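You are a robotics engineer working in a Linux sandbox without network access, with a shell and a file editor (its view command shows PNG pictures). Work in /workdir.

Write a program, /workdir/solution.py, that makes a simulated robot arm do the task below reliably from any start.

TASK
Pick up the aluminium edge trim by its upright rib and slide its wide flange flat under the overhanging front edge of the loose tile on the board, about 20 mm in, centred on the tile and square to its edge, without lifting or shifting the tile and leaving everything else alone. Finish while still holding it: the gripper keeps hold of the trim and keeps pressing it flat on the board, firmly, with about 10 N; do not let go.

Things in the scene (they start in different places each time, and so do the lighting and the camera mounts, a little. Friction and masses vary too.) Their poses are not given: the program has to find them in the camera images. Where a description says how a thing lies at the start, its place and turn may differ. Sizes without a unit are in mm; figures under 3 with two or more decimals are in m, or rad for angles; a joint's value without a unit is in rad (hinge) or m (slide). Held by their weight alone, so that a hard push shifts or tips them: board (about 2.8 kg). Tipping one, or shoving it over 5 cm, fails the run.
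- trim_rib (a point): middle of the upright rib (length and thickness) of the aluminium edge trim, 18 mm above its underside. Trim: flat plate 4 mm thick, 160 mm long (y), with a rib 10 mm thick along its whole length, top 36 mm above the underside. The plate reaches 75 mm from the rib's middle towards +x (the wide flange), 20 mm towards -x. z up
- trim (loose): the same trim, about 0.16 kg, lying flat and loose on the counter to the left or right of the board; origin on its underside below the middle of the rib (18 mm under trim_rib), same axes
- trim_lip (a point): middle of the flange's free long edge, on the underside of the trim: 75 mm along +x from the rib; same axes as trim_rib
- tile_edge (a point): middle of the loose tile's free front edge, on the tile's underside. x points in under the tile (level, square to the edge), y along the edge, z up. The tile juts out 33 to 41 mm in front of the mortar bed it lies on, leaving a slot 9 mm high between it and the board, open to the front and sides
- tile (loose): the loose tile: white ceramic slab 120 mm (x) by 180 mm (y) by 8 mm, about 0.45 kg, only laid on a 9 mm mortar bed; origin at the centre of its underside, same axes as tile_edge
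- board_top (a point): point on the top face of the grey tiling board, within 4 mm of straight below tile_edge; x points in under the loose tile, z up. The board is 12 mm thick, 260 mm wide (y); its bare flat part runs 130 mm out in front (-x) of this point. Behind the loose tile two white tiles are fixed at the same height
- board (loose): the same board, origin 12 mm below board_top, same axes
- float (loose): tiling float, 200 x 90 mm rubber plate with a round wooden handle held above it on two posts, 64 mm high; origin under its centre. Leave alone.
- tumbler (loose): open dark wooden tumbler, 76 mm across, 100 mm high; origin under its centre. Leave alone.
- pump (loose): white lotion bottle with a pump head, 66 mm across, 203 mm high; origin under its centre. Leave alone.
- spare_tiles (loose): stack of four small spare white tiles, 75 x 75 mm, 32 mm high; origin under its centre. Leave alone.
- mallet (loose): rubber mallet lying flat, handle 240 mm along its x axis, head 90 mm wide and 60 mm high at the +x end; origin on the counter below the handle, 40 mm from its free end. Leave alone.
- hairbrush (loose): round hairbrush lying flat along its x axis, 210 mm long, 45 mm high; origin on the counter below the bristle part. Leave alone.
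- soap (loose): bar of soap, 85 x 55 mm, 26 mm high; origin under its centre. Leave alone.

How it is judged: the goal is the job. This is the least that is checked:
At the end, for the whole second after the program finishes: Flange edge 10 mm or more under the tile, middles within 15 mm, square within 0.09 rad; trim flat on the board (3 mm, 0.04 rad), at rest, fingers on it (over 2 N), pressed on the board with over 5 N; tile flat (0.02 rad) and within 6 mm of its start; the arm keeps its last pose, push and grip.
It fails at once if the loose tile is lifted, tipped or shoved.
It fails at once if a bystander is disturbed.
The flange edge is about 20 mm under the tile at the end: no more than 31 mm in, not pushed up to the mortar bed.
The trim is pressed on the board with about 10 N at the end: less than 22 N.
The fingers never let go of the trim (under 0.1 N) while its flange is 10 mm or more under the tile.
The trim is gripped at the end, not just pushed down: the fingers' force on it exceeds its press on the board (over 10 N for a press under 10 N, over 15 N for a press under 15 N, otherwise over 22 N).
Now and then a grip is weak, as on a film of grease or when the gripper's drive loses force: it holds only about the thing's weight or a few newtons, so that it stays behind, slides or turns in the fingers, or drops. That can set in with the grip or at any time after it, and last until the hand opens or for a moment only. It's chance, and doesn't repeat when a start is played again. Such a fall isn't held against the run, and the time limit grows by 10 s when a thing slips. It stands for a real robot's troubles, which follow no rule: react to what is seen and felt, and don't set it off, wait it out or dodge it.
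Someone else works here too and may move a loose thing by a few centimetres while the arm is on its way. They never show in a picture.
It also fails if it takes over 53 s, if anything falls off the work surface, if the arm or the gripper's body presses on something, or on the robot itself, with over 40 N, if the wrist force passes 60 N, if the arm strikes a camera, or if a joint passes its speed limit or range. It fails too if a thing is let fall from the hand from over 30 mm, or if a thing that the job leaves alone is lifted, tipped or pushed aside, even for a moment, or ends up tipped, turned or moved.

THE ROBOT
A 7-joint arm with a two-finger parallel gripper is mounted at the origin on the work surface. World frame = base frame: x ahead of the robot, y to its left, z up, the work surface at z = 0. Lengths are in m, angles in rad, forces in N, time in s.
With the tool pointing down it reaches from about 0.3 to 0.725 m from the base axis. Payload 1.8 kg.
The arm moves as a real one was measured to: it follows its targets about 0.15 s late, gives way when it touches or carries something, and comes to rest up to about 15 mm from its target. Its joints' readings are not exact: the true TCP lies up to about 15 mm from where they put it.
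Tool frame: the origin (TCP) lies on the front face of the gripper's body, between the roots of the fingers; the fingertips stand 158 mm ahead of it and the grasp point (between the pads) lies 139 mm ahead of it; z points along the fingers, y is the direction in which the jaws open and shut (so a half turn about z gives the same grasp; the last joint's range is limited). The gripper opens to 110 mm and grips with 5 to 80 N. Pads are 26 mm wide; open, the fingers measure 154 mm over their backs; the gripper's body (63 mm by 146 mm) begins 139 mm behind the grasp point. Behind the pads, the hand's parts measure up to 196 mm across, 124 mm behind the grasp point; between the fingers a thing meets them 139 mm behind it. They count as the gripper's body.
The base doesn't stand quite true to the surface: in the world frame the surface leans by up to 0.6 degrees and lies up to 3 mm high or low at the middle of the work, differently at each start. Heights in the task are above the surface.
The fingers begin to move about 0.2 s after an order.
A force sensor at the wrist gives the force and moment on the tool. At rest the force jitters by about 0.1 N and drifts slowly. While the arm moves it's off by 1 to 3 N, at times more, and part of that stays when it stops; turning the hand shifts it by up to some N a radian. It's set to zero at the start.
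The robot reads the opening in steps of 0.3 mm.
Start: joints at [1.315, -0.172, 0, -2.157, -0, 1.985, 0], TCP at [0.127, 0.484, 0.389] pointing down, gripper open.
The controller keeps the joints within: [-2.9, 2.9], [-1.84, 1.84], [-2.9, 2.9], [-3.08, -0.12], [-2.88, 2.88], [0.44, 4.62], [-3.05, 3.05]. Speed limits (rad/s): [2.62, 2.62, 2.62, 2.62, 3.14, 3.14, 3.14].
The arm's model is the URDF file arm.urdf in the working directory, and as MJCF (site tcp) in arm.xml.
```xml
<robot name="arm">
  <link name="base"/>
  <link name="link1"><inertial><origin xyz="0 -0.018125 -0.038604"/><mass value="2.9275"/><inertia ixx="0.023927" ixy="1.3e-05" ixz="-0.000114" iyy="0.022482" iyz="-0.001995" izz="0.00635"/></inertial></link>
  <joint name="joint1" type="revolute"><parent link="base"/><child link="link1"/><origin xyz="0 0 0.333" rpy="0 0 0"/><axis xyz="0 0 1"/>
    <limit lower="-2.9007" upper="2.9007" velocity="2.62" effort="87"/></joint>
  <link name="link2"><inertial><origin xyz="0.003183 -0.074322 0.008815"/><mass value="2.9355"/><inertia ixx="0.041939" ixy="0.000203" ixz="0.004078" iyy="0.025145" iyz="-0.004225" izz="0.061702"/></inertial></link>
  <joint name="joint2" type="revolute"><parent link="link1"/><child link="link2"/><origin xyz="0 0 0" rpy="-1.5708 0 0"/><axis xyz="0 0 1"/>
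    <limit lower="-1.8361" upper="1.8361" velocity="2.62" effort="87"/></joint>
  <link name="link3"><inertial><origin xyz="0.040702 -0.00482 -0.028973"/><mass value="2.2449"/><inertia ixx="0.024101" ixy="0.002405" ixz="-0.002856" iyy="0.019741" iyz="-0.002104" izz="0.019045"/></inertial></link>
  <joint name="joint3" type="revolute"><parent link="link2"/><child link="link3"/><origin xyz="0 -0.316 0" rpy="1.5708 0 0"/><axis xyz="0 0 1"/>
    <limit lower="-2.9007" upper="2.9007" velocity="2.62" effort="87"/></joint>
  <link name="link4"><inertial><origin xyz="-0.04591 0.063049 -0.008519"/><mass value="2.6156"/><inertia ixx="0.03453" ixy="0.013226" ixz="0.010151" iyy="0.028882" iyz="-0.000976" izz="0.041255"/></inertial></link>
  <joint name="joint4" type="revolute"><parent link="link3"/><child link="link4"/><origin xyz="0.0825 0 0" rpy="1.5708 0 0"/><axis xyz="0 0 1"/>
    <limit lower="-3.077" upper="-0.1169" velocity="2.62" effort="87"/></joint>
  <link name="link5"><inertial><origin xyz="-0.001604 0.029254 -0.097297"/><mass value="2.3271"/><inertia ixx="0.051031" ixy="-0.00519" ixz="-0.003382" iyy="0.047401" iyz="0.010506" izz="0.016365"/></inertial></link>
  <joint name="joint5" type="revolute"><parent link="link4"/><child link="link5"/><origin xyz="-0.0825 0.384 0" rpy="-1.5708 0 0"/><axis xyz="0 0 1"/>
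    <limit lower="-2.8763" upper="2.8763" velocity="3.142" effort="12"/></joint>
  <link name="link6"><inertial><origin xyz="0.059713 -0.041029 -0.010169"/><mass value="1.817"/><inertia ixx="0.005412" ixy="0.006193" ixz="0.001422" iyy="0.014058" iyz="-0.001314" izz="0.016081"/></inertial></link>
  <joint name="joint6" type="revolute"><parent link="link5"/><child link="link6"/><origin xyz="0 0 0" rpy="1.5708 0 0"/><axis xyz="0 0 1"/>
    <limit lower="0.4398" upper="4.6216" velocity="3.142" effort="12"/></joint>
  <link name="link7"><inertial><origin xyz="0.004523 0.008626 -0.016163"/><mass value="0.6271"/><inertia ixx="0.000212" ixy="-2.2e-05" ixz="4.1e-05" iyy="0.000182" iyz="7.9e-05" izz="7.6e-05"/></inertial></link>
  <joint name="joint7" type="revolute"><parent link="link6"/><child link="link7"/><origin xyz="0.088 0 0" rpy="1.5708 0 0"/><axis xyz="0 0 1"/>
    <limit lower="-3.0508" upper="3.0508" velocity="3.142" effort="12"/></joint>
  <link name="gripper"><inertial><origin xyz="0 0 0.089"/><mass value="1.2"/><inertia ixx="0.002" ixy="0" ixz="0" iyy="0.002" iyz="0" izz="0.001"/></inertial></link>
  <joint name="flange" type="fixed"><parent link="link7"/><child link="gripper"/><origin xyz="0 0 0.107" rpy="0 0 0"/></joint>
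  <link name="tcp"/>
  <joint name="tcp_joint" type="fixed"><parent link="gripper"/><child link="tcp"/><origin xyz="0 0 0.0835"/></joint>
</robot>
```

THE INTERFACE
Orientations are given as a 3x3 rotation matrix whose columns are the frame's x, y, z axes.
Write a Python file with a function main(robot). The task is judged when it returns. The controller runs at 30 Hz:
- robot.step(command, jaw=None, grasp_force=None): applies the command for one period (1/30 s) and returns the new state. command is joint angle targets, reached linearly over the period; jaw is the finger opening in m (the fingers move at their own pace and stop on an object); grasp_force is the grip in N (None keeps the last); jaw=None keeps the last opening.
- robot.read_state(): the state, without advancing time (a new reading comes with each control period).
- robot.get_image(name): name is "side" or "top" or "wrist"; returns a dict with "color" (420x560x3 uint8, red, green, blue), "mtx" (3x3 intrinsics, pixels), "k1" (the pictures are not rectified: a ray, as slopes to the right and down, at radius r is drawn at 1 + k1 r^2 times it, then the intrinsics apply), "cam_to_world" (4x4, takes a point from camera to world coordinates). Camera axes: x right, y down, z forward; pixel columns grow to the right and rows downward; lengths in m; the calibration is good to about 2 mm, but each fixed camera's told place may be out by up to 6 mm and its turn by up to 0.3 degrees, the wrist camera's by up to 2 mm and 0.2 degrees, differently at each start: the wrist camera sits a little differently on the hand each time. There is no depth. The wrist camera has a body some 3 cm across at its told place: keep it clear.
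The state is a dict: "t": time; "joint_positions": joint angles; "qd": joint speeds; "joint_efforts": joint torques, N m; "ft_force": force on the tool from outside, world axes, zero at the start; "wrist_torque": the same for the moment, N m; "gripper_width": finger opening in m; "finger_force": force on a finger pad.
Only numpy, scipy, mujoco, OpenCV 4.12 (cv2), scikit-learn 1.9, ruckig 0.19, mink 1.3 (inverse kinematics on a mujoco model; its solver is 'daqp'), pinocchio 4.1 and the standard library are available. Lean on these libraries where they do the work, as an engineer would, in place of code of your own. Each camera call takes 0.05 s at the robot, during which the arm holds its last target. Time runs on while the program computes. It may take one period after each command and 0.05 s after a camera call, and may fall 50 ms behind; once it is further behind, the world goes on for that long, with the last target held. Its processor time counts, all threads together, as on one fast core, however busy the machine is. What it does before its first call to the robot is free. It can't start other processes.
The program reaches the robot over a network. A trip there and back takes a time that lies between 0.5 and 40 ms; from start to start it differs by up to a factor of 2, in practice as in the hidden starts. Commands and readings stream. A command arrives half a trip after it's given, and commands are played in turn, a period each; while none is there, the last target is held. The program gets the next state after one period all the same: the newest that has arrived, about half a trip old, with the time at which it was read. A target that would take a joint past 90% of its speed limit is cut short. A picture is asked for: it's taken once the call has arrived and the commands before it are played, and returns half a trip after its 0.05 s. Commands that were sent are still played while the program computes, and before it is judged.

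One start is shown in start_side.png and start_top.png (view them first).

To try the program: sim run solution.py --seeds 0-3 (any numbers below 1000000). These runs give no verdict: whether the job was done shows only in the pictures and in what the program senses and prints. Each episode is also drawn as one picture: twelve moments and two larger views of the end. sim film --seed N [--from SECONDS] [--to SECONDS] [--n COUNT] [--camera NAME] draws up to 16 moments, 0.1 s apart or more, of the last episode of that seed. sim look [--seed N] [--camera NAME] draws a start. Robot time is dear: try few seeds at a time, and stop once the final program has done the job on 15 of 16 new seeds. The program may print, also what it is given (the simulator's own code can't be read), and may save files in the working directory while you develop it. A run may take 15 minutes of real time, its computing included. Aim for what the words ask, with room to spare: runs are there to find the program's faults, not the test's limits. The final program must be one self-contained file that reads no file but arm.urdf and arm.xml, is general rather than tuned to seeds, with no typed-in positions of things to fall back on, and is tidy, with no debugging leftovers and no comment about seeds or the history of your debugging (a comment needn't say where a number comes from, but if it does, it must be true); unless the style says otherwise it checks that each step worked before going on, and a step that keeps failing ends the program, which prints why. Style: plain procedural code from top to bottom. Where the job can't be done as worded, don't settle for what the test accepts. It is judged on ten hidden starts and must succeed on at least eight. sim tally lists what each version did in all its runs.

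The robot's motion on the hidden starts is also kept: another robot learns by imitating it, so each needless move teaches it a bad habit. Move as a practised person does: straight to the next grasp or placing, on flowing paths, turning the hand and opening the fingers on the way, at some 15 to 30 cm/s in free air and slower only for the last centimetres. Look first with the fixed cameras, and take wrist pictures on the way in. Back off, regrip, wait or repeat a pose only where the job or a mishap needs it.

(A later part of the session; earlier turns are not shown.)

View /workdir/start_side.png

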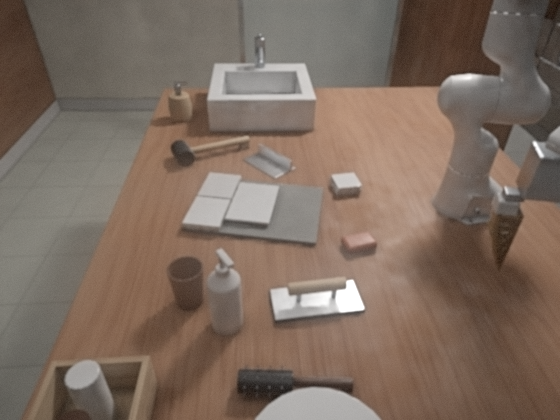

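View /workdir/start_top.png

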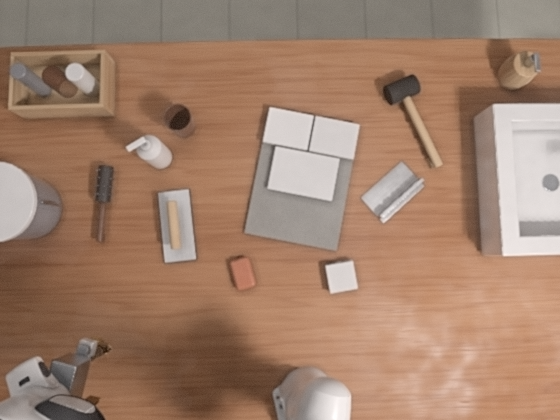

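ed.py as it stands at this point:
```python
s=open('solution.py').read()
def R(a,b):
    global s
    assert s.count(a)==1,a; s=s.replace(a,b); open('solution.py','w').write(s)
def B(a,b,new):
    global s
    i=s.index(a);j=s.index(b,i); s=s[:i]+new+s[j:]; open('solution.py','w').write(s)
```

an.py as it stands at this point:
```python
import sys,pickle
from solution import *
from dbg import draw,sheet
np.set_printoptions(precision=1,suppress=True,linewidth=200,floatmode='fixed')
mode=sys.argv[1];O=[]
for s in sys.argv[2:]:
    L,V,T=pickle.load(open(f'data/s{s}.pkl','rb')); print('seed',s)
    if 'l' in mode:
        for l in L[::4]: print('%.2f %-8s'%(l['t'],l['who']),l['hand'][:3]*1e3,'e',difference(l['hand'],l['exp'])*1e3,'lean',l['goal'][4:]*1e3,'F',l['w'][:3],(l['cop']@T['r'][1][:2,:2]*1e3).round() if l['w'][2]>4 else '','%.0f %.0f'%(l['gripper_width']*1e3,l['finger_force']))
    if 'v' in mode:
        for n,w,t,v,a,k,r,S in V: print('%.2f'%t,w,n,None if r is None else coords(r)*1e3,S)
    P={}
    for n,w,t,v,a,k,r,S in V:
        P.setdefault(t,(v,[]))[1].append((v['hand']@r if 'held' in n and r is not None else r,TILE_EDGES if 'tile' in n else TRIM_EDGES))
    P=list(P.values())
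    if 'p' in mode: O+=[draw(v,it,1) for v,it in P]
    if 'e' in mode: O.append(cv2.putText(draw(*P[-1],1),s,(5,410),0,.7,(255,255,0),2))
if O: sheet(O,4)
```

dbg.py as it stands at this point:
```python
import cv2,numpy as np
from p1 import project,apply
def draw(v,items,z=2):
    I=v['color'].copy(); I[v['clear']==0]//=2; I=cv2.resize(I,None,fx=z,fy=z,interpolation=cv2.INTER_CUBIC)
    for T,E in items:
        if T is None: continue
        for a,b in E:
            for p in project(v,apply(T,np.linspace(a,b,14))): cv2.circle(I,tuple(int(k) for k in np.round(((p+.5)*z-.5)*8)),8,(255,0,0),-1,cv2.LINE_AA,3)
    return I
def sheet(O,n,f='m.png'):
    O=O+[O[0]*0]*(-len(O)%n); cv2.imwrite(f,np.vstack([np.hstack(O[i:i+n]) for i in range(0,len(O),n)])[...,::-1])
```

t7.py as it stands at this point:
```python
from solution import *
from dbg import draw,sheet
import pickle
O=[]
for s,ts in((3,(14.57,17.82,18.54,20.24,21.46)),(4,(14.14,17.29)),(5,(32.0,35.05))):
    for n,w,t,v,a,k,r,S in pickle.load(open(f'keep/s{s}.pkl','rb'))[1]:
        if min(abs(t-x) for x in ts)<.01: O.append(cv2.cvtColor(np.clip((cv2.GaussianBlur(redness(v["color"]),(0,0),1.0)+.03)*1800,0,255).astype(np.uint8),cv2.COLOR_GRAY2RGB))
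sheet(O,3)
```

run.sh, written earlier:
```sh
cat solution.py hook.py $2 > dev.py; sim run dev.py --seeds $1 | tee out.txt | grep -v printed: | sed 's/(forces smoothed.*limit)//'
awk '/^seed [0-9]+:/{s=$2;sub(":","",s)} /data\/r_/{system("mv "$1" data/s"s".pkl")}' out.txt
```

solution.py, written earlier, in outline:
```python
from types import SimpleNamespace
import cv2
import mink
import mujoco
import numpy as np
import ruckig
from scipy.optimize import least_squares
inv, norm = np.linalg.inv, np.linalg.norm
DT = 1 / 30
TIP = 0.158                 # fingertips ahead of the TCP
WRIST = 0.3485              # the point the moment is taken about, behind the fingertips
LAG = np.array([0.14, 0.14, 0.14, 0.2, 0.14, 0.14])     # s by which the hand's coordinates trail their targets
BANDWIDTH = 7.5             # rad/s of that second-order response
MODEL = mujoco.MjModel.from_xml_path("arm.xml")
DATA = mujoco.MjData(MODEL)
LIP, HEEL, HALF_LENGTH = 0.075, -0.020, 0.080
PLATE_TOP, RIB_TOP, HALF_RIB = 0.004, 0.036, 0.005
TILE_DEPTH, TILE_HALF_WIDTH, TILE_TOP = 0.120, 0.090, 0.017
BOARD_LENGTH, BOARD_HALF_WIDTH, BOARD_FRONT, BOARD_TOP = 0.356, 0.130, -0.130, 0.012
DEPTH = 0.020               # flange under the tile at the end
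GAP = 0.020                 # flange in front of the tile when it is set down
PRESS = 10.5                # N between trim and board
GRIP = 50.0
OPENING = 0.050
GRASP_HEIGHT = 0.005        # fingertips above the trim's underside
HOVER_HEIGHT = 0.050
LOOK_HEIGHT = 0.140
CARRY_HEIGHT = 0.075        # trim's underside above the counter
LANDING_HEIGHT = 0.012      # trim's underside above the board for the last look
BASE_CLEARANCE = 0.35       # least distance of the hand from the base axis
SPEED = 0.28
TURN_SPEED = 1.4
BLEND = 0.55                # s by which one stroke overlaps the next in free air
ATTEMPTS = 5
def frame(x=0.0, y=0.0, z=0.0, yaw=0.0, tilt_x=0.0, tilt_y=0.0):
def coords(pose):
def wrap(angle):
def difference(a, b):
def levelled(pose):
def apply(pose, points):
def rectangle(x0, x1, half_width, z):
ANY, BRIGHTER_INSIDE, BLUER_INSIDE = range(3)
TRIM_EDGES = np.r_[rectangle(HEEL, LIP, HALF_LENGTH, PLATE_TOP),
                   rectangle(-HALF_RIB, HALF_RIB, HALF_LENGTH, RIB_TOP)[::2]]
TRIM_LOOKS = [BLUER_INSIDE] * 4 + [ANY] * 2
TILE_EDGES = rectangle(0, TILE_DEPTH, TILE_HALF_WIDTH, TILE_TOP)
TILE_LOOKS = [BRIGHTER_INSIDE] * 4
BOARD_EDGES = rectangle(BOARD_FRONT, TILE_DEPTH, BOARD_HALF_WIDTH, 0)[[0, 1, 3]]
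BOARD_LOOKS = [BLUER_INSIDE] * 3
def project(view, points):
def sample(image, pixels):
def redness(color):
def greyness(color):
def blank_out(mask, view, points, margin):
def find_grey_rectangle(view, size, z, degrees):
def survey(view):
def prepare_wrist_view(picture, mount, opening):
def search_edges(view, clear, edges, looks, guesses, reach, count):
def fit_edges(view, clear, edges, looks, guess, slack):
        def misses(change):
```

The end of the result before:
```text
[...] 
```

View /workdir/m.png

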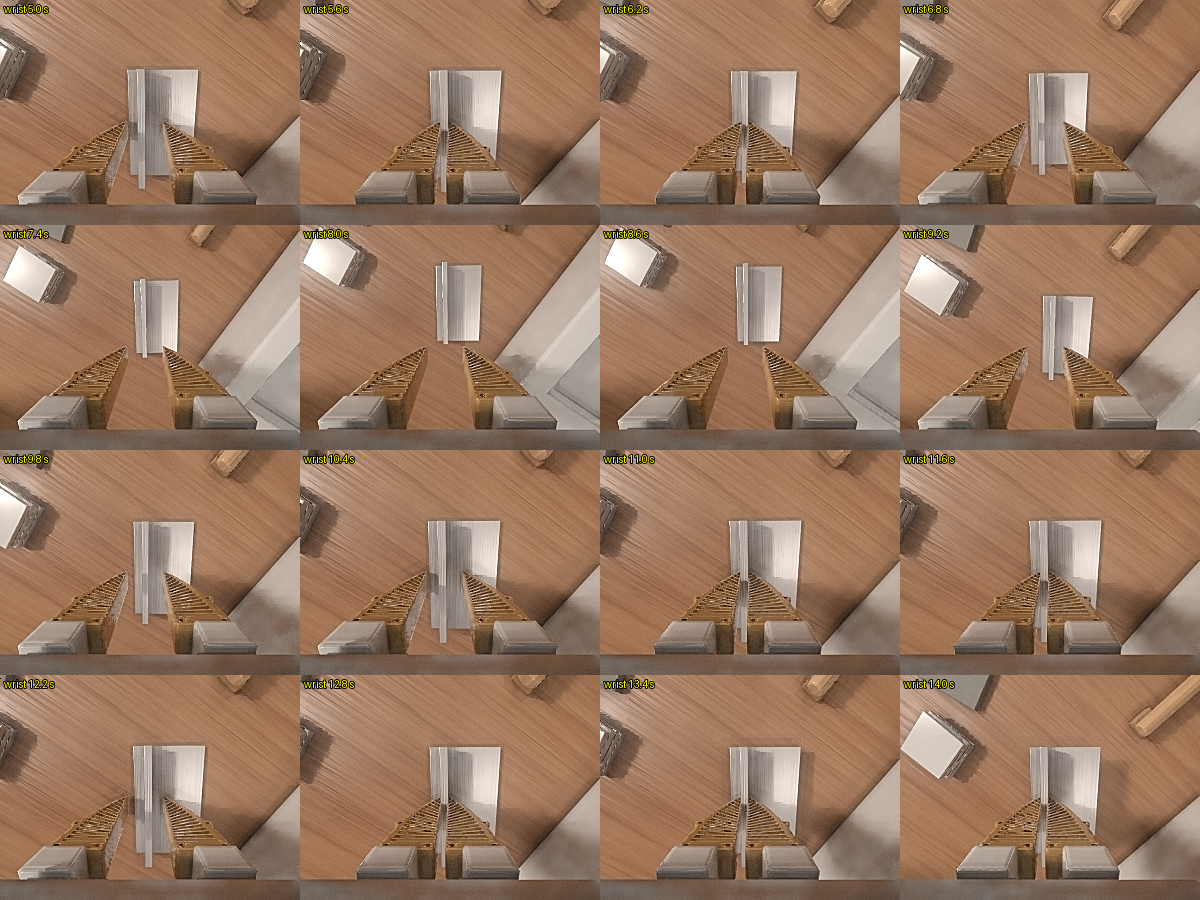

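```bash
cd /workdir; python - <<'E'
from ed import R,B
R('GRASP_HEIGHT = 0.005','GRASP_HEIGHT = 0.007')
B('def halt(arm)','def wrench','''def halt(arm):
    """Drop what is left of the strokes; the hand runs out to its present target."""
    arm.goal = arm.goal - sum(stroke[0] for stroke in arm.strokes if stroke)
    arm.strokes = []


def yield_to_contact(arm):
    """Stop, and make the height at which the hand is held up its target height."""
    halt(arm)
    height = hand_pose(arm.state)[2, 3]
    if arm.press:
        arm.offset[2] += arm.goal[2] - height
    arm.goal[2], arm.expected[2], arm.pace[2], arm.press = height, height, 0.0, 0.0


''')
R('''    if touches(arm):
        halt(arm)
''','''    if touches(arm):
        yield_to_contact(arm)
''')
R('wait_for(arm, grips_firmly, 0.7)','wait_for(arm, grips_firmly, 0.5)')
B('def carry(','    for goal in clear_route','''def carry(arm, scene):
    """Take the trim over the low bystanders and lower it to just above the board, in front of the slot."""
    def upset(arm):
        return is_empty(arm) or touches(arm)

    # After a mishap the trim may lie on the board already, even partly under the tile.
    depth, side, height, skew = lip_coords(arm, scene)[:4]
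    if abs(height) < 0.007 and abs(side) < BOARD_HALF_WIDTH:
        furthest = apply(inv(scene.tile) @ hand_pose(arm.state) @ scene.held, TRIM_EDGES)[..., 0].max()
        if furthest > -GAP / 2:
            go(arm, backed_off(arm.goal, scene, furthest + GAP), 0.04)
            follow(arm)
        if depth > -2 * GAP and abs(side) < 0.03 and abs(skew) < 0.1:
            go(arm, raised(place_goal(arm, scene, -GAP), LANDING_HEIGHT), 0.08)
            return None if follow(arm, stop=is_empty) else "the trim stayed behind"

    end = raised(place_goal(arm, scene, -GAP), CARRY_HEIGHT)
    if wrist_turn(end) > 2.85:
        end[3] -= 2 * np.pi * np.sign(end[3])
    end[2] = max(end[2], arm.goal[2] + CARRY_HEIGHT)
    resting, start = arm.goal, np.r_[arm.goal[:2], end[2], arm.goal[3], 0, 0]
    go(arm, start)
    if not follow(arm, 0.25, lambda arm: not grips_firmly(arm)):
        halt(arm)
        go(arm, resting, 0.1)
        if not follow(arm, stop=upset):
            yield_to_contact(arm)
        return "the grip went weak on lifting"
''')
R("CARRY_HEIGHT = 0.075        # trim's underside above the counter","CARRY_HEIGHT = 0.063        # trim's underside above the board")
R('go(arm, arm.goal - np.r_[0.03 * scene.tile[:2, 0], 0, 0, 0, 0])','go(arm, backed_off(arm.goal, scene, 0.03))')
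R('def lip_coords','''def backed_off(goal, scene, distance):
    """The goal moved straight away from the tile's edge."""
    return goal - np.r_[distance * scene.tile[:2, 0], 0, 0, 0, 0]


def lip_coords''')
R('''0.1, upset):
        halt(arm)''','''0.1, upset):
        yield_to_contact(arm)''')
R('abs(remaining) < 0.0015','abs(remaining) < 0.001')
R('np.clip(2.0 * remaining, -limit, limit)','np.clip(2.0 * remaining + 0.002 * np.sign(remaining), -limit, limit)')
B('    dropped = is_empty(arm)','    elif not straddles','''    halt(arm)
    dropped, lost = is_empty(arm), False
    if arm.press:
        arm.press = 3.0
        if not dropped and lip_coords(arm, scene)[0] > -GAP / 2:
            slide(arm, scene, -GAP)
            if lip_coords(arm, scene)[0] > 0.005:
                raise RuntimeError("the flange is stuck under the tile, so the fingers stay shut")
        wait_for(arm, lambda arm: not touches(arm), 1.0)
        yield_to_contact(arm)
    if scene.held is not None:
        last = levelled(hand_pose(arm.state) @ scene.held)
        lost = dropped and norm(last[:2, 3] - scene.trim[:2, 3]) > 0.02
        if dropped:
            last[2, 3] = (scene.trim[2, 3] + scene.tile[2, 3]) / 2 if lost else scene.trim[2, 3]
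        scene.trim, scene.held = last, None
    arm.jaw = OPENING
    if lost or not (wait_for(arm, is_open, 1.0) and look_at_trim(arm, scene)):
        find_lost_trim(arm, scene)
''')
E
cat > inj.py <<'E'

def _wrap_robot(robot):
    key=int(robot.get_image('top')['cam_to_world'][0,3]*1e6)
    mode={389897:'weak_slide',387577:'drop_edge',388874:'drop_board',424599:'weak_lift',380439:'weak_carry'}[key]; print(mode)
    S=dict(on=None,done=False,g=None)
    def step(q,jaw=None,grasp_force=None):
        if _L and not S['done']:
            l=_L[-1]; p=apply(inv(_T['r'][1]),l['hand'][:3])
            if S['on'] is None and dict(weak_slide=l['who']=='slide_in' and p[0]>-.07,drop_edge=l['who']=='carry' and abs(p[1])<.2,drop_board=l['who']=='carry' and abs(p[1])<.08,weak_lift=l['who']=='carry',weak_carry=l['who']=='carry' and abs(p[1])<.15)[mode]: S['on']=l['t']
            if S['on']:
                if jaw>.02: S['done']=True
                elif 'weak' in mode: grasp_force=5.
                elif l['t']<S['on']+.3: jaw=.014
        return robot.step(q,jaw=jaw,grasp_force=grasp_force)
    return SimpleNamespace(step=step,get_image=robot.get_image,read_state=robot.read_state)
E
bash run.sh 3-5 inj.py; bash run.sh 10-11 inj.py; python an.py v 3 4 5 10 11 | grep -v held | cut -c1-260
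```

```text
seed 3: ran (17.19 s)
  peaks : {'wrist_N': 13.62, 'joint_speed': 0.31}; upsets: ['trim was moved 25 mm at 2.7 s']
    weak_slide
    Attempt 1, at 10.1 s: the grip has gone weak.
    Done: flange 19.1 mm in, -1.0 mm off centre, +0.003 rad off square, pressed with 11.0 N, gripped with 50 N.
    data/r_389897.pkl
seed 4: ran (17.82 s, 0.57 s of it while the program computed)
  peaks : {'wrist_N': 17.56, 'joint_speed': 0.58}
    drop_edge
    Attempt 1, at 6.3 s: the trim fell on the way.
    Done: flange 19.4 mm in, +1.8 mm off centre, -0.002 rad off square, pressed with 10.3 N, gripped with 50 N.
    data/r_387577.pkl
seed 5: ran (19.82 s, 0.6 s of it while the program computed)
  peaks : {'wrist_N': 10.93, 'joint_speed': 0.3}
    drop_board
    Attempt 1, at 5.9 s: the grip went weak on lifting.
    Attempt 2, at 10.2 s: the trim fell over the board.
    Done: flange 19.6 mm in, +0.8 mm off centre, -0.001 rad off square, pressed with 10.6 N, gripped with 50 N.
    data/r_388874.pkl
seed 3 drawn, picture: /workdir/pics/film_24_3.png
seed 4 drawn, picture: /workdir/pics/film_24_4.png
seed 5 drawn, picture: /workdir/pics/film_24_5.png
3 run
seed 10: ran (12.52 s)
  peaks : {'wrist_N': 11.44, 'joint_speed': 0.35}
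    weak_lift
    Attempt 1, at 3.8 s: the grip went weak on lifting.
    Done: flange 18.2 mm in, +1.3 mm off centre, +0.003 rad off square, pressed with 10.3 N, gripped with 50 N.
    data/r_424599.pkl
seed 11: ran (19.09 s)
  peaks : {'wrist_N': 13.26, 'joint_speed': 0.62}
    weak_carry
    Attempt 1, at 7.7 s: the grip has gone weak.
    Attempt 2, at 12.1 s: the trim and the tile are not both seen in front of the slot.
    Done: flange 18.0 mm in, +0.9 mm off centre, -0.008 rad off square, pressed with 10.8 N, gripped with 50 N.
    data/r_380439.pkl
seed 10 drawn, picture: /workdir/pics/film_26_10.png
seed 11 drawn, picture: /workdir/pics/film_26_11.png
2 run
seed 3
3.56 approach locate_trim [ 396.4 -269.8    1.4 -695.0   -0.0    0.0] [0.98, 0.98]
3.98 approach locate_trim [ 397.2 -269.1    1.1 -690.9   -0.0    0.0] [0.8, 0.47]
7.24 carry locate_tile [636.4 -85.4  17.0  52.9  -0.0   0.0] [1.0]
7.92 set_down locate_tile [636.7 -84.4  18.8  54.2  -0.0   0.0] [1.0]
9.28 set_down locate_tile [636.2 -83.6  18.8  55.2  -0.0   0.0] [1.0]
11.43 recover locate_trim [539.2 -87.9  14.3  54.1  -0.0   0.0] [0.81, 0.81]
12.93 set_down locate_tile [636.7 -83.6  18.8  54.8  -0.0   0.0] [0.96]
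14.48 set_down locate_tile [636.2 -83.5  18.8  55.4  -0.0   0.0] [1.0]
15.81 slide_in locate_tile [636.8 -83.9  18.5  54.7  -0.0   0.0] [1.0]
seed 4
2.32 approach locate_trim [  577.3   258.7     8.1 -2353.4    -0.0     0.0] [1.0, 1.0]
2.73 approach locate_trim [  576.8   259.4     7.5 -2353.5    -0.0     0.0] [1.0, 0.42]
7.47 recover locate_trim [  532.4   149.3     5.0 -1154.3    -0.0     0.0] [0.78, 0.78, 0.8, 0.63, 0.78, 0.4, 0.2, 0.22, 0.29, 0.22, 0.82, 0.82, 0.63, 0.63, 0.63, 0.8, 0.8, 0.82, 0.63, 0.63, 0.82, 0.82, 0.82, 0.63, 0.63, 0.8, 0.8, 0.63, 0.63, 0.87, 0.8, 0.8, 0
8.99 approach locate_trim [  532.3   147.2    15.3 -1158.8    -0.0     0.0] [0.95, 0.8]
9.41 approach locate_trim [  531.8   148.1    14.7 -1155.9    -0.0     0.0] [0.88, 0.72]
12.41 carry locate_tile [ 622.4  -41.0   21.9 -248.3   -0.0    0.0] [1.0]
13.12 set_down locate_tile [ 623.3  -41.8   20.4 -247.6   -0.0    0.0] [0.96]
14.68 set_down locate_tile [ 622.9  -40.8   20.3 -246.4   -0.0    0.0] [0.95]
16.43 slide_in locate_tile [ 623.0  -42.1   19.9 -243.6   -0.0    0.0] [1.0]
seed 5
3.74 approach locate_trim [  561.5  -295.2     1.9 -2123.0    -0.0     0.0] [1.0, 1.0]
4.16 approach locate_trim [  561.4  -294.6     1.4 -2122.8    -0.0     0.0] [1.0, 1.0]
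6.29 recover locate_trim [  559.9  -294.5     0.7 -2124.9    -0.0     0.0] [0.92, 0.95]
9.66 carry locate_tile [ 618.5  130.5   17.3 -129.8   -0.0    0.0] [1.0]
11.42 recover locate_trim [ 502.2  145.6   14.6 -160.7   -0.0    0.0] [0.96, 0.98, 0.98, 1.0, 0.67, 0.76, 0.69, 0.72, 0.7, 0.68, 0.7, 0.89, 0.98, 0.91, 0.67, 0.73, 0.91, 1.0, 0.89, 0.67, 0.7, 0.68, 0.98, 0.93, 0.72, 0.57, 0.67, 0.67, 0.87, 0.54, 0.67, 0.67, 0.
12.58 approach locate_trim [ 502.5  146.0   14.6 -160.0   -0.0    0.0] [1.0, 1.0]
13.00 approach locate_trim [ 502.5  147.8   15.4 -157.9   -0.0    0.0] [0.97, 1.0]
15.13 set_down locate_tile [ 618.3  133.2   17.3 -129.9   -0.0    0.0] [1.0]
16.52 set_down locate_tile [ 617.7  133.0   17.3 -131.1   -0.0    0.0] [1.0]
18.44 slide_in locate_tile [ 617.4  132.3   17.7 -128.7   -0.0    0.0] [0.82]
seed 10
1.62 approach locate_trim [ 421.1  428.2    8.7 -946.6   -0.0    0.0] [1.0, 1.0]
2.04 approach locate_trim [ 420.3  428.8    9.5 -945.4   -0.0    0.0] [0.93, 0.95]
4.24 recover locate_trim [ 419.4  430.0    8.2 -945.3   -0.0    0.0] [0.97, 0.49]
7.34 carry locate_tile [ 588.8   29.1   19.1 -209.5   -0.0    0.0] [0.87]
8.03 set_down locate_tile [ 587.1   28.4   18.9 -195.3   -0.0    0.0] [0.75]
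9.48 set_down locate_tile [ 585.6   29.9   18.6 -202.2   -0.0    0.0] [0.82]
11.13 slide_in locate_tile [ 587.0   28.7   18.8 -205.2   -0.0    0.0] [0.95]
seed 11
1.69 approach locate_trim [  390.9   300.1     2.8 -1609.4    -0.0     0.0] [1.0, 1.0]
2.11 approach locate_trim [  389.0   302.0    -0.1 -1601.5    -0.0     0.0] [0.97, 0.97]
5.51 carry locate_tile [ 583.9   40.3   17.7 -275.2   -0.0    0.0] [0.95]
6.19 set_down locate_tile [ 584.3   39.9   16.5 -279.7   -0.0    0.0] [1.0]
7.74 set_down locate_tile [ 581.3   41.0   16.5 -277.4   -0.0    0.0] [0.92]
8.93 recover locate_trim [ 494.8   65.2   13.2 -279.9   -0.0    0.0] [0.83, 0.83]
10.43 set_down locate_tile [ 584.2   40.6   17.6 -280.0   -0.0    0.0] [1.0]
12.05 set_down locate_tile None [0.57]
13.17 recover locate_trim [ 498.7   66.8   13.2 -278.5   -0.0    0.0] [0.95, 0.97]
14.74 set_down locate_tile [ 579.6   41.0   23.2 -278.4   -0.0    0.0] [1.0]
16.43 set_down locate_tile [ 578.2   41.9   23.2 -280.8   -0.0    0.0] [1.0]
17.71 slide_in locate_tile [ 580.6   40.6   22.6 -280.3   -0.0    0.0] [1.0]
```

```bash
cd /workdir; cp data/s11.pkl keep/i11.pkl; cp data/s4.pkl keep/i4.pkl; cat > t7.py <<'E'
from solution import *
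from dbg import draw,sheet
import pickle
O=[]
for s,ts in ((11,(7.74,12.05,14.74,17.71)),(4,(7.47,9.41))):
    for n,w,t,v,a,k,r,S in pickle.load(open(f'keep/i{s}.pkl','rb'))[1]:
        if min(abs(t-x) for x in ts)<.01 and 'held' not in n: O.append(draw(v,[(r,TILE_EDGES)])[100:800,420:] if s==11 else draw(v,[(r,TRIM_EDGES)])[:700,200:900])
sheet(O,3)
E
python t7.py; python an.py l 4 | awk '$1>9.6 && $1<11.8'
```

View /workdir/m.png

```text
9.72 grasp    [533.5 150.3  71.1] e [ 1.4  4.1  2.6 11.8  1.1 11.0] lean [0.0 0.0] F [-0.1 -0.6 -0.1]  50 0
9.86 grasp    [532.1 148.5  61.9] e [0.0 2.0 1.3 7.0 0.3 7.5] lean [0.0 0.0] F [-0.4 -1.1  0.0]  50 0
9.99 grasp    [531.0 147.8  51.3] e [-1.1  0.5  0.1  4.3  0.1  4.7] lean [0.0 0.0] F [-0.6 -1.0 -0.2]  50 0
10.12 grasp    [531.2 147.7  40.6] e [-0.8 -0.1 -0.0  2.8  0.1  2.9] lean [0.0 0.0] F [-0.7 -0.7 -0.5]  50 0
10.26 grasp    [531.9 147.8  30.0] e [-0.1 -0.3  0.1  1.8  0.0  2.0] lean [0.0 0.0] F [-0.3 -0.3 -0.3]  50 0
10.39 grasp    [532.9 147.8  21.9] e [ 1.0 -0.4 -0.1  1.2 -0.6 -0.0] lean [0.0 0.0] F [-1.4 -1.1  4.9] [31.0 17.0] 50 6
10.53 grasp    [533.6 148.3  22.7] e [ 1.8  0.1  3.4 -0.1 -0.2 -2.5] lean [0.0 0.0] F [-1.5 -0.5  4.4] [29.0 27.0] 50 2
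10.66 grasp    [533.9 148.2  22.6] e [ 2.1  0.1  2.9  0.2 -0.3 -3.4] lean [0.0 0.0] F [-0.4 -0.8  2.5]  41 1
10.79 grasp    [532.2 148.6  20.6] e [ 0.4  0.4 -0.5  1.3 -1.0 -0.6] lean [0.0 0.0] F [-0.7  0.0  0.6]  26 0
10.93 grasp    [532.4 148.7  20.4] e [ 0.6  0.6 -1.5  1.1 -1.5 -1.6] lean [0.0 0.0] F [-2.6 -0.4 10.7] [ 15.0 -13.0] 11 38
11.11 carry    [535.0 148.7  24.3] e [  3.2   0.6   2.1   0.0  -0.5 -10.2] lean [0.0 0.0] F [-0.4  0.1  4.0]  8 50
11.24 carry    [535.1 148.8  24.5] e [  3.3   0.6   0.1   0.1  -0.4 -10.5] lean [0.0 0.0] F [-1.2 -0.5  8.5] [ 32.0 -14.0] 8 50
11.38 carry    [535.8 148.8  25.8] e [  4.0   0.7  -7.7  -0.1   0.1 -12.8] lean [0.0 0.0] F [-1.1 -0.8  0.0]  8 50
11.51 carry    [538.3 149.4  34.8] e [  6.4   1.3 -16.1  -0.2   1.8 -19.4] lean [0.0 0.0] F [-0.3 -0.3 -4.8]  8 50
11.64 carry    [540.2 149.8  58.8] e [  8.3   1.7 -12.2  -0.6   2.0 -21.7] lean [0.0 0.0] F [-0.1 -0.7 -3.7]  8 50
11.78 carry    [538.2 148.9  81.8] e [  6.4   2.1  -3.2  -7.2   1.5 -21.9] lean [0.0 0.0] F [ 0.0 -0.1 -0.9]  8 50
```

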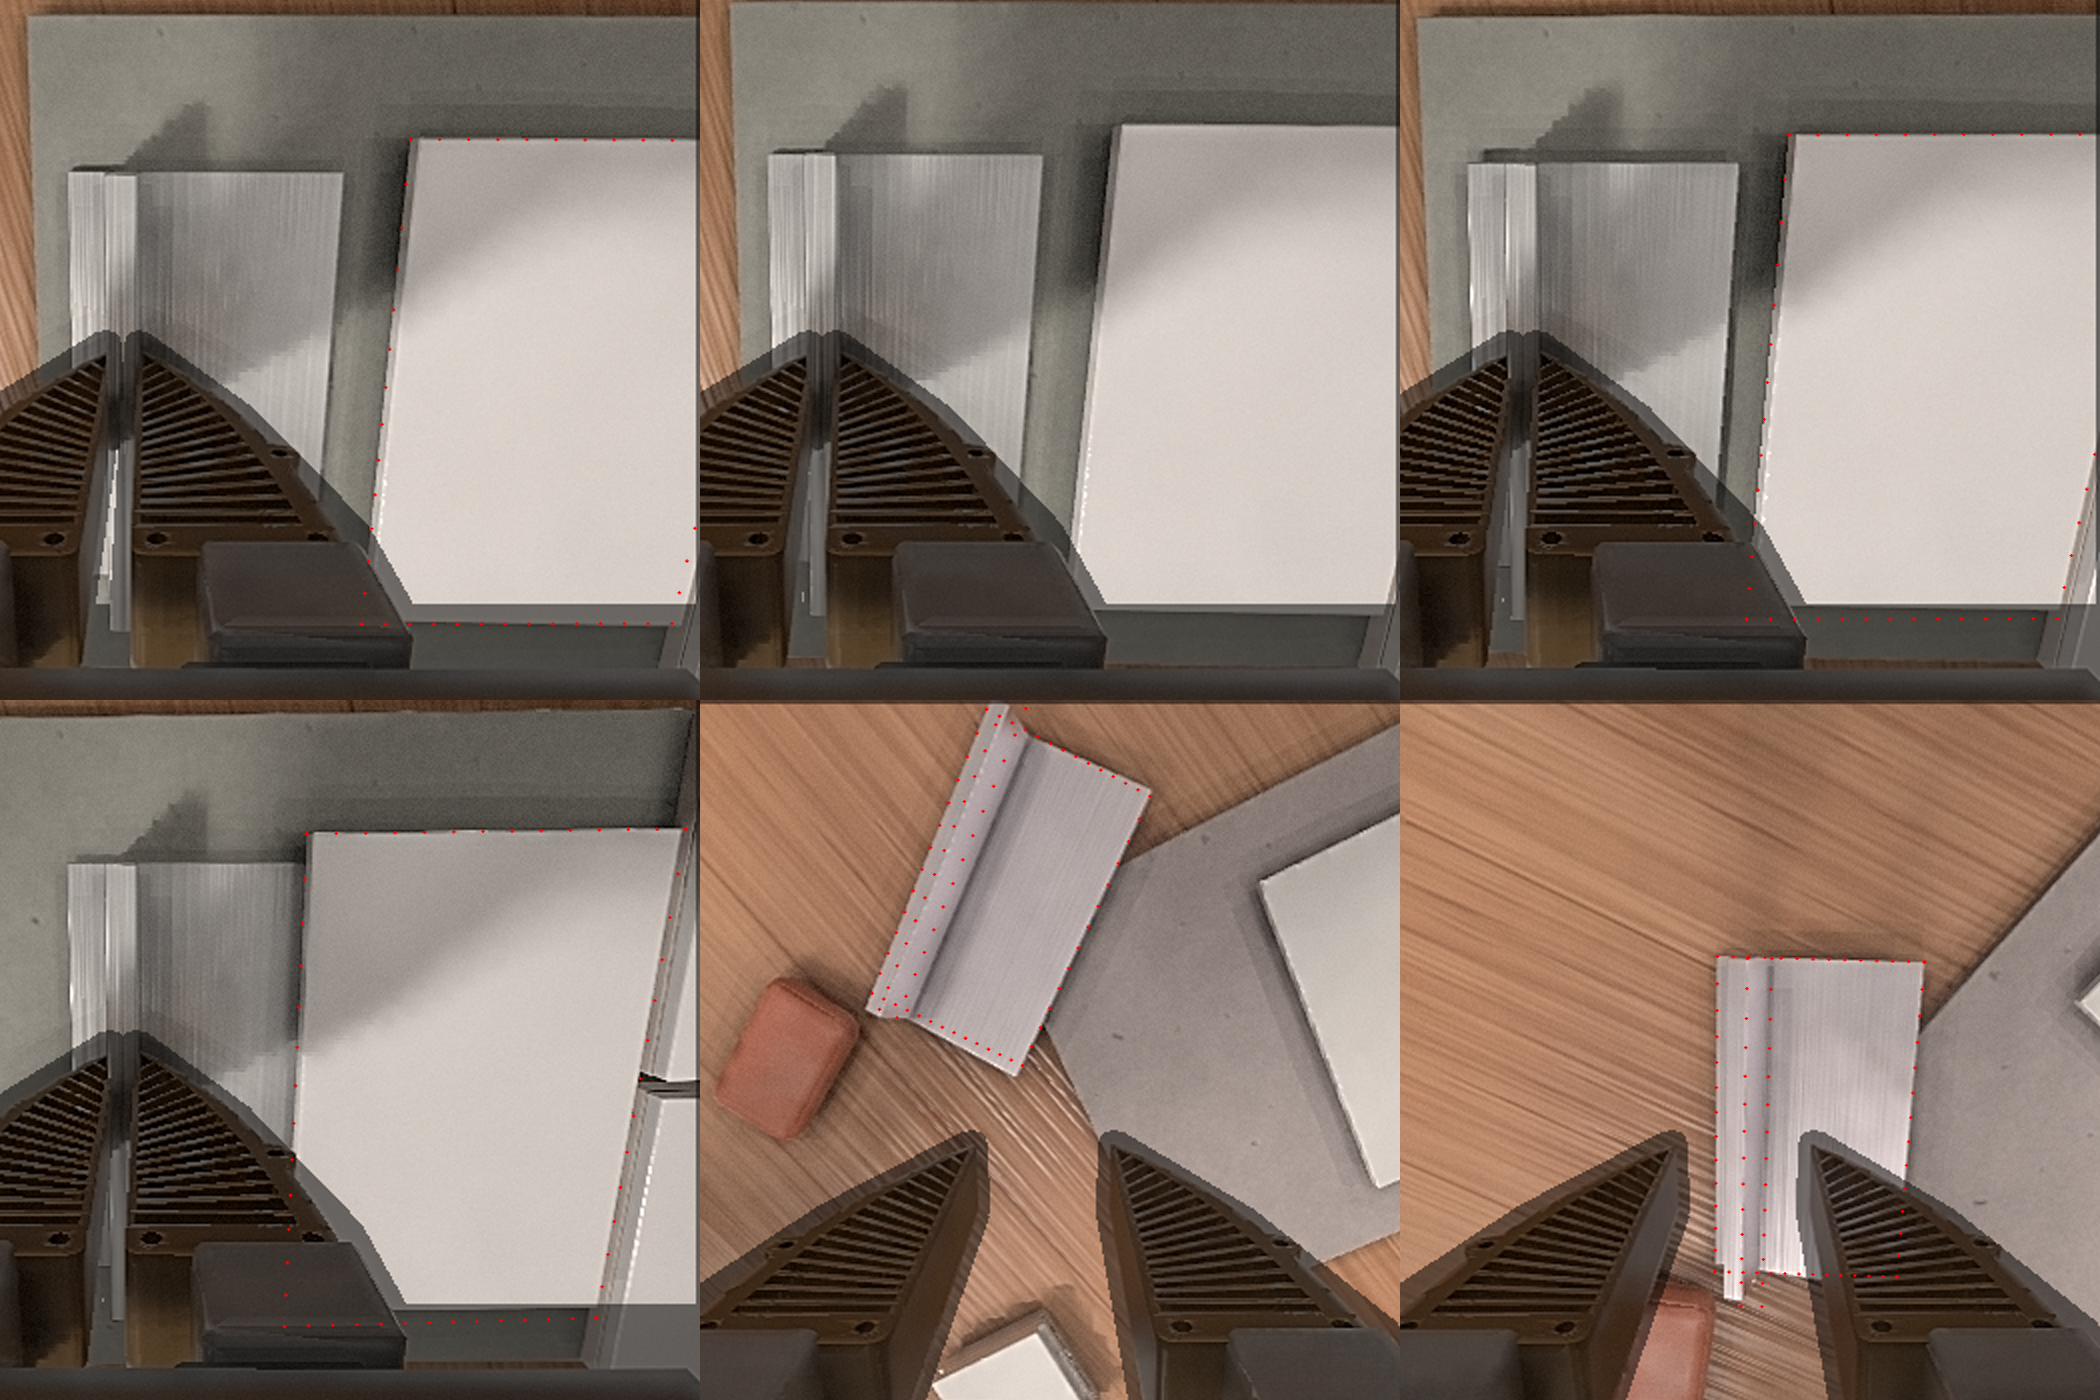

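```bash
cd /workdir; python - <<'E'
from ed import R,B
R('rectangle(-0.028, 0.028, 0.1, TIP)','rectangle(-0.023, 0.023, 0.1, TIP)')
R('np.exp(1.5 * (profile[:, :-4, 0] - profile[..., :1].max(axis=1)))','np.exp(6 * (profile[..., 0] - np.maximum.accumulate(profile[..., 0], axis=1)))[:, :-4]')
R('leaning_support > support + 0.1','leaning_support > support + 0.05')
R('levelled(pose) if support > 0.6 else','levelled(pose) if support > 0.55 else')
R('''    if not all(look_at_slot(arm, scene)):
        return "the trim and the tile are not both seen in front of the slot"''','''    if not look_at_slot(arm, scene)[0]:
        return "the trim is not seen where it was gripped"''')
E
cat > t9.py <<'E'
from solution import *
import solution as so,pickle,glob
np.set_printoptions(precision=1,suppress=True,linewidth=200,floatmode='fixed')
C=lambda r:None if r is None else coords(r)*1e3
F=so.fit_edges;S_=[]
def f(*a): r=F(*a);S_.append(r[1]);return r
so.fit_edges=f
for p in ['keep/i11.pkl','keep/i4.pkl','keep/s3.pkl']+[f'data/s{s}.pkl' for s in (0,1,2,5,6,7,8,9,10)]:
    V=pickle.load(open(p,'rb'))[1]; g=None;print(p)
    for n,w,t,v,a,k,r,S in V:
        v=prepare_wrist_view(v,inv(v['hand'])@v['cam_to_world'],.05 if n=='locate_trim' else .008)
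        if n=='locate_tile':
            g=locate_tile(v,a[0] if g is None else g,*a[1:]); print('  ',w,C(g)[:4],'%.2f'%S_[-1])
        if n=='locate_trim' and v['hand'][2,3]>.11 and r is not None:
            r2=locate_trim(v,levelled(r)@frame(.02,.02,0,1),False,True)
            if r2 is None or norm(C(r2)[4:])>1 or 'i4' in p: print('   LOST',t,C(r2))
E
python t9.py
```

```text
keep/i11.pkl
   carry [ 584.7   39.7   16.6 -281.8] 1.00
   set_down [ 585.0   39.4   15.0 -280.3] 1.00
   set_down [ 584.5   40.2   15.2 -284.4] 0.95
   set_down [ 584.5   40.2   17.0 -279.9] 1.00
   set_down [ 583.8   40.3   16.5 -281.2] 0.90
   set_down [ 584.4   39.5   16.6 -278.7] 0.95
   set_down [ 583.8   40.3   16.3 -282.6] 0.95
   slide_in [ 584.5   39.3   16.1 -276.9] 0.96
keep/i4.pkl
   LOST 2.3167 [  577.3   258.7     8.4 -2353.2    -0.0     0.0]
   LOST 7.475 [  533.6   149.9     4.3 -1156.3    -0.0     0.0]
   LOST 8.9917 [  532.4   147.2    15.6 -1159.7    -0.0     0.0]
   carry [ 623.9  -42.1   20.1 -251.3] 1.00
   set_down [ 623.8  -42.2   19.2 -249.1] 1.00
   set_down [ 623.4  -41.3   19.1 -247.2] 1.00
   slide_in [ 623.2  -42.2   19.0 -247.7] 1.00
keep/s3.pkl
   carry [636.9 -85.4  15.8  53.3] 1.00
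   set_down [637.2 -84.6  17.9  53.1] 1.00
   set_down [636.8 -83.7  17.8  55.1] 0.95
   slide_in [636.9 -83.9  17.8  52.1] 1.00
   slide_in [636.7 -84.0  17.8  51.3] 1.00
   slide_in [636.6 -84.1  17.6  52.7] 1.00
data/s0.pkl
   carry [ 571.0   59.9   20.0 -288.5] 0.96
   set_down [ 571.7   60.6   20.3 -288.1] 1.00
   set_down [ 571.5   61.5   20.2 -286.9] 1.00
   slide_in [ 570.8   60.5   20.4 -287.5] 1.00
data/s1.pkl
   carry [548.1 -59.6  16.1 272.7] 1.00
   set_down [548.2 -59.2  14.6 274.6] 1.00
   set_down [547.8 -58.4  14.5 276.2] 1.00
   slide_in [547.7 -58.8  14.5 274.8] 1.00
data/s2.pkl
   carry [ 653.7  -40.2   16.3 -243.0] 1.00
   set_down [ 654.3  -39.9   16.7 -245.3] 1.00
   set_down [ 654.1  -38.8   16.8 -245.9] 1.00
   slide_in [ 653.6  -39.5   16.9 -246.0] 1.00
data/s5.pkl
   carry [ 619.0  130.3   16.2 -130.4] 1.00
   set_down [ 618.7  132.8   16.5 -129.6] 1.00
   set_down [ 618.2  132.8   16.5 -129.7] 1.00
   slide_in [ 618.0  132.1   16.7 -129.2] 1.00
data/s6.pkl
   carry [639.4  65.0  19.7 -69.7] 1.00
   set_down [639.3  66.0  21.2 -71.8] 1.00
   set_down [638.6  66.8  21.0 -69.7] 1.00
   slide_in [638.6  66.0  20.9 -71.4] 1.00
data/s7.pkl
   carry [ 597.3   57.4   20.5 -165.1] 1.00
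   set_down [ 597.1   57.7   20.3 -162.2] 1.00
   set_down [ 596.6   58.7   20.2 -160.7] 1.00
   slide_in [ 596.3   57.7   20.2 -160.5] 1.00
   slide_in [ 596.0   57.7   20.2 -160.8] 1.00
   slide_in [ 595.8   57.9   20.2 -162.2] 1.00
data/s8.pkl
   carry [615.7  60.8  14.5 170.9] 1.00
   set_down [615.6  61.4  15.4 172.4] 1.00
   set_down [612.1  61.3  15.3 176.8] 1.00
   slide_in [614.8  61.3  15.6 173.1] 0.91
data/s9.pkl
   carry [583.5  25.9  14.9 174.7] 1.00
   set_down [583.8  27.1  15.8 169.0] 1.00
   set_down [583.4  27.8  16.2 169.2] 1.00
   slide_in [583.2  27.2  16.2 169.8] 1.00
data/s10.pkl
   carry [ 589.3   28.6   18.1 -210.9] 1.00
   set_down [ 589.0   28.3   17.2 -207.2] 1.00
   set_down [ 588.7   29.0   17.1 -205.1] 1.00
   slide_in [ 588.3   28.4   17.1 -206.7] 1.00
```

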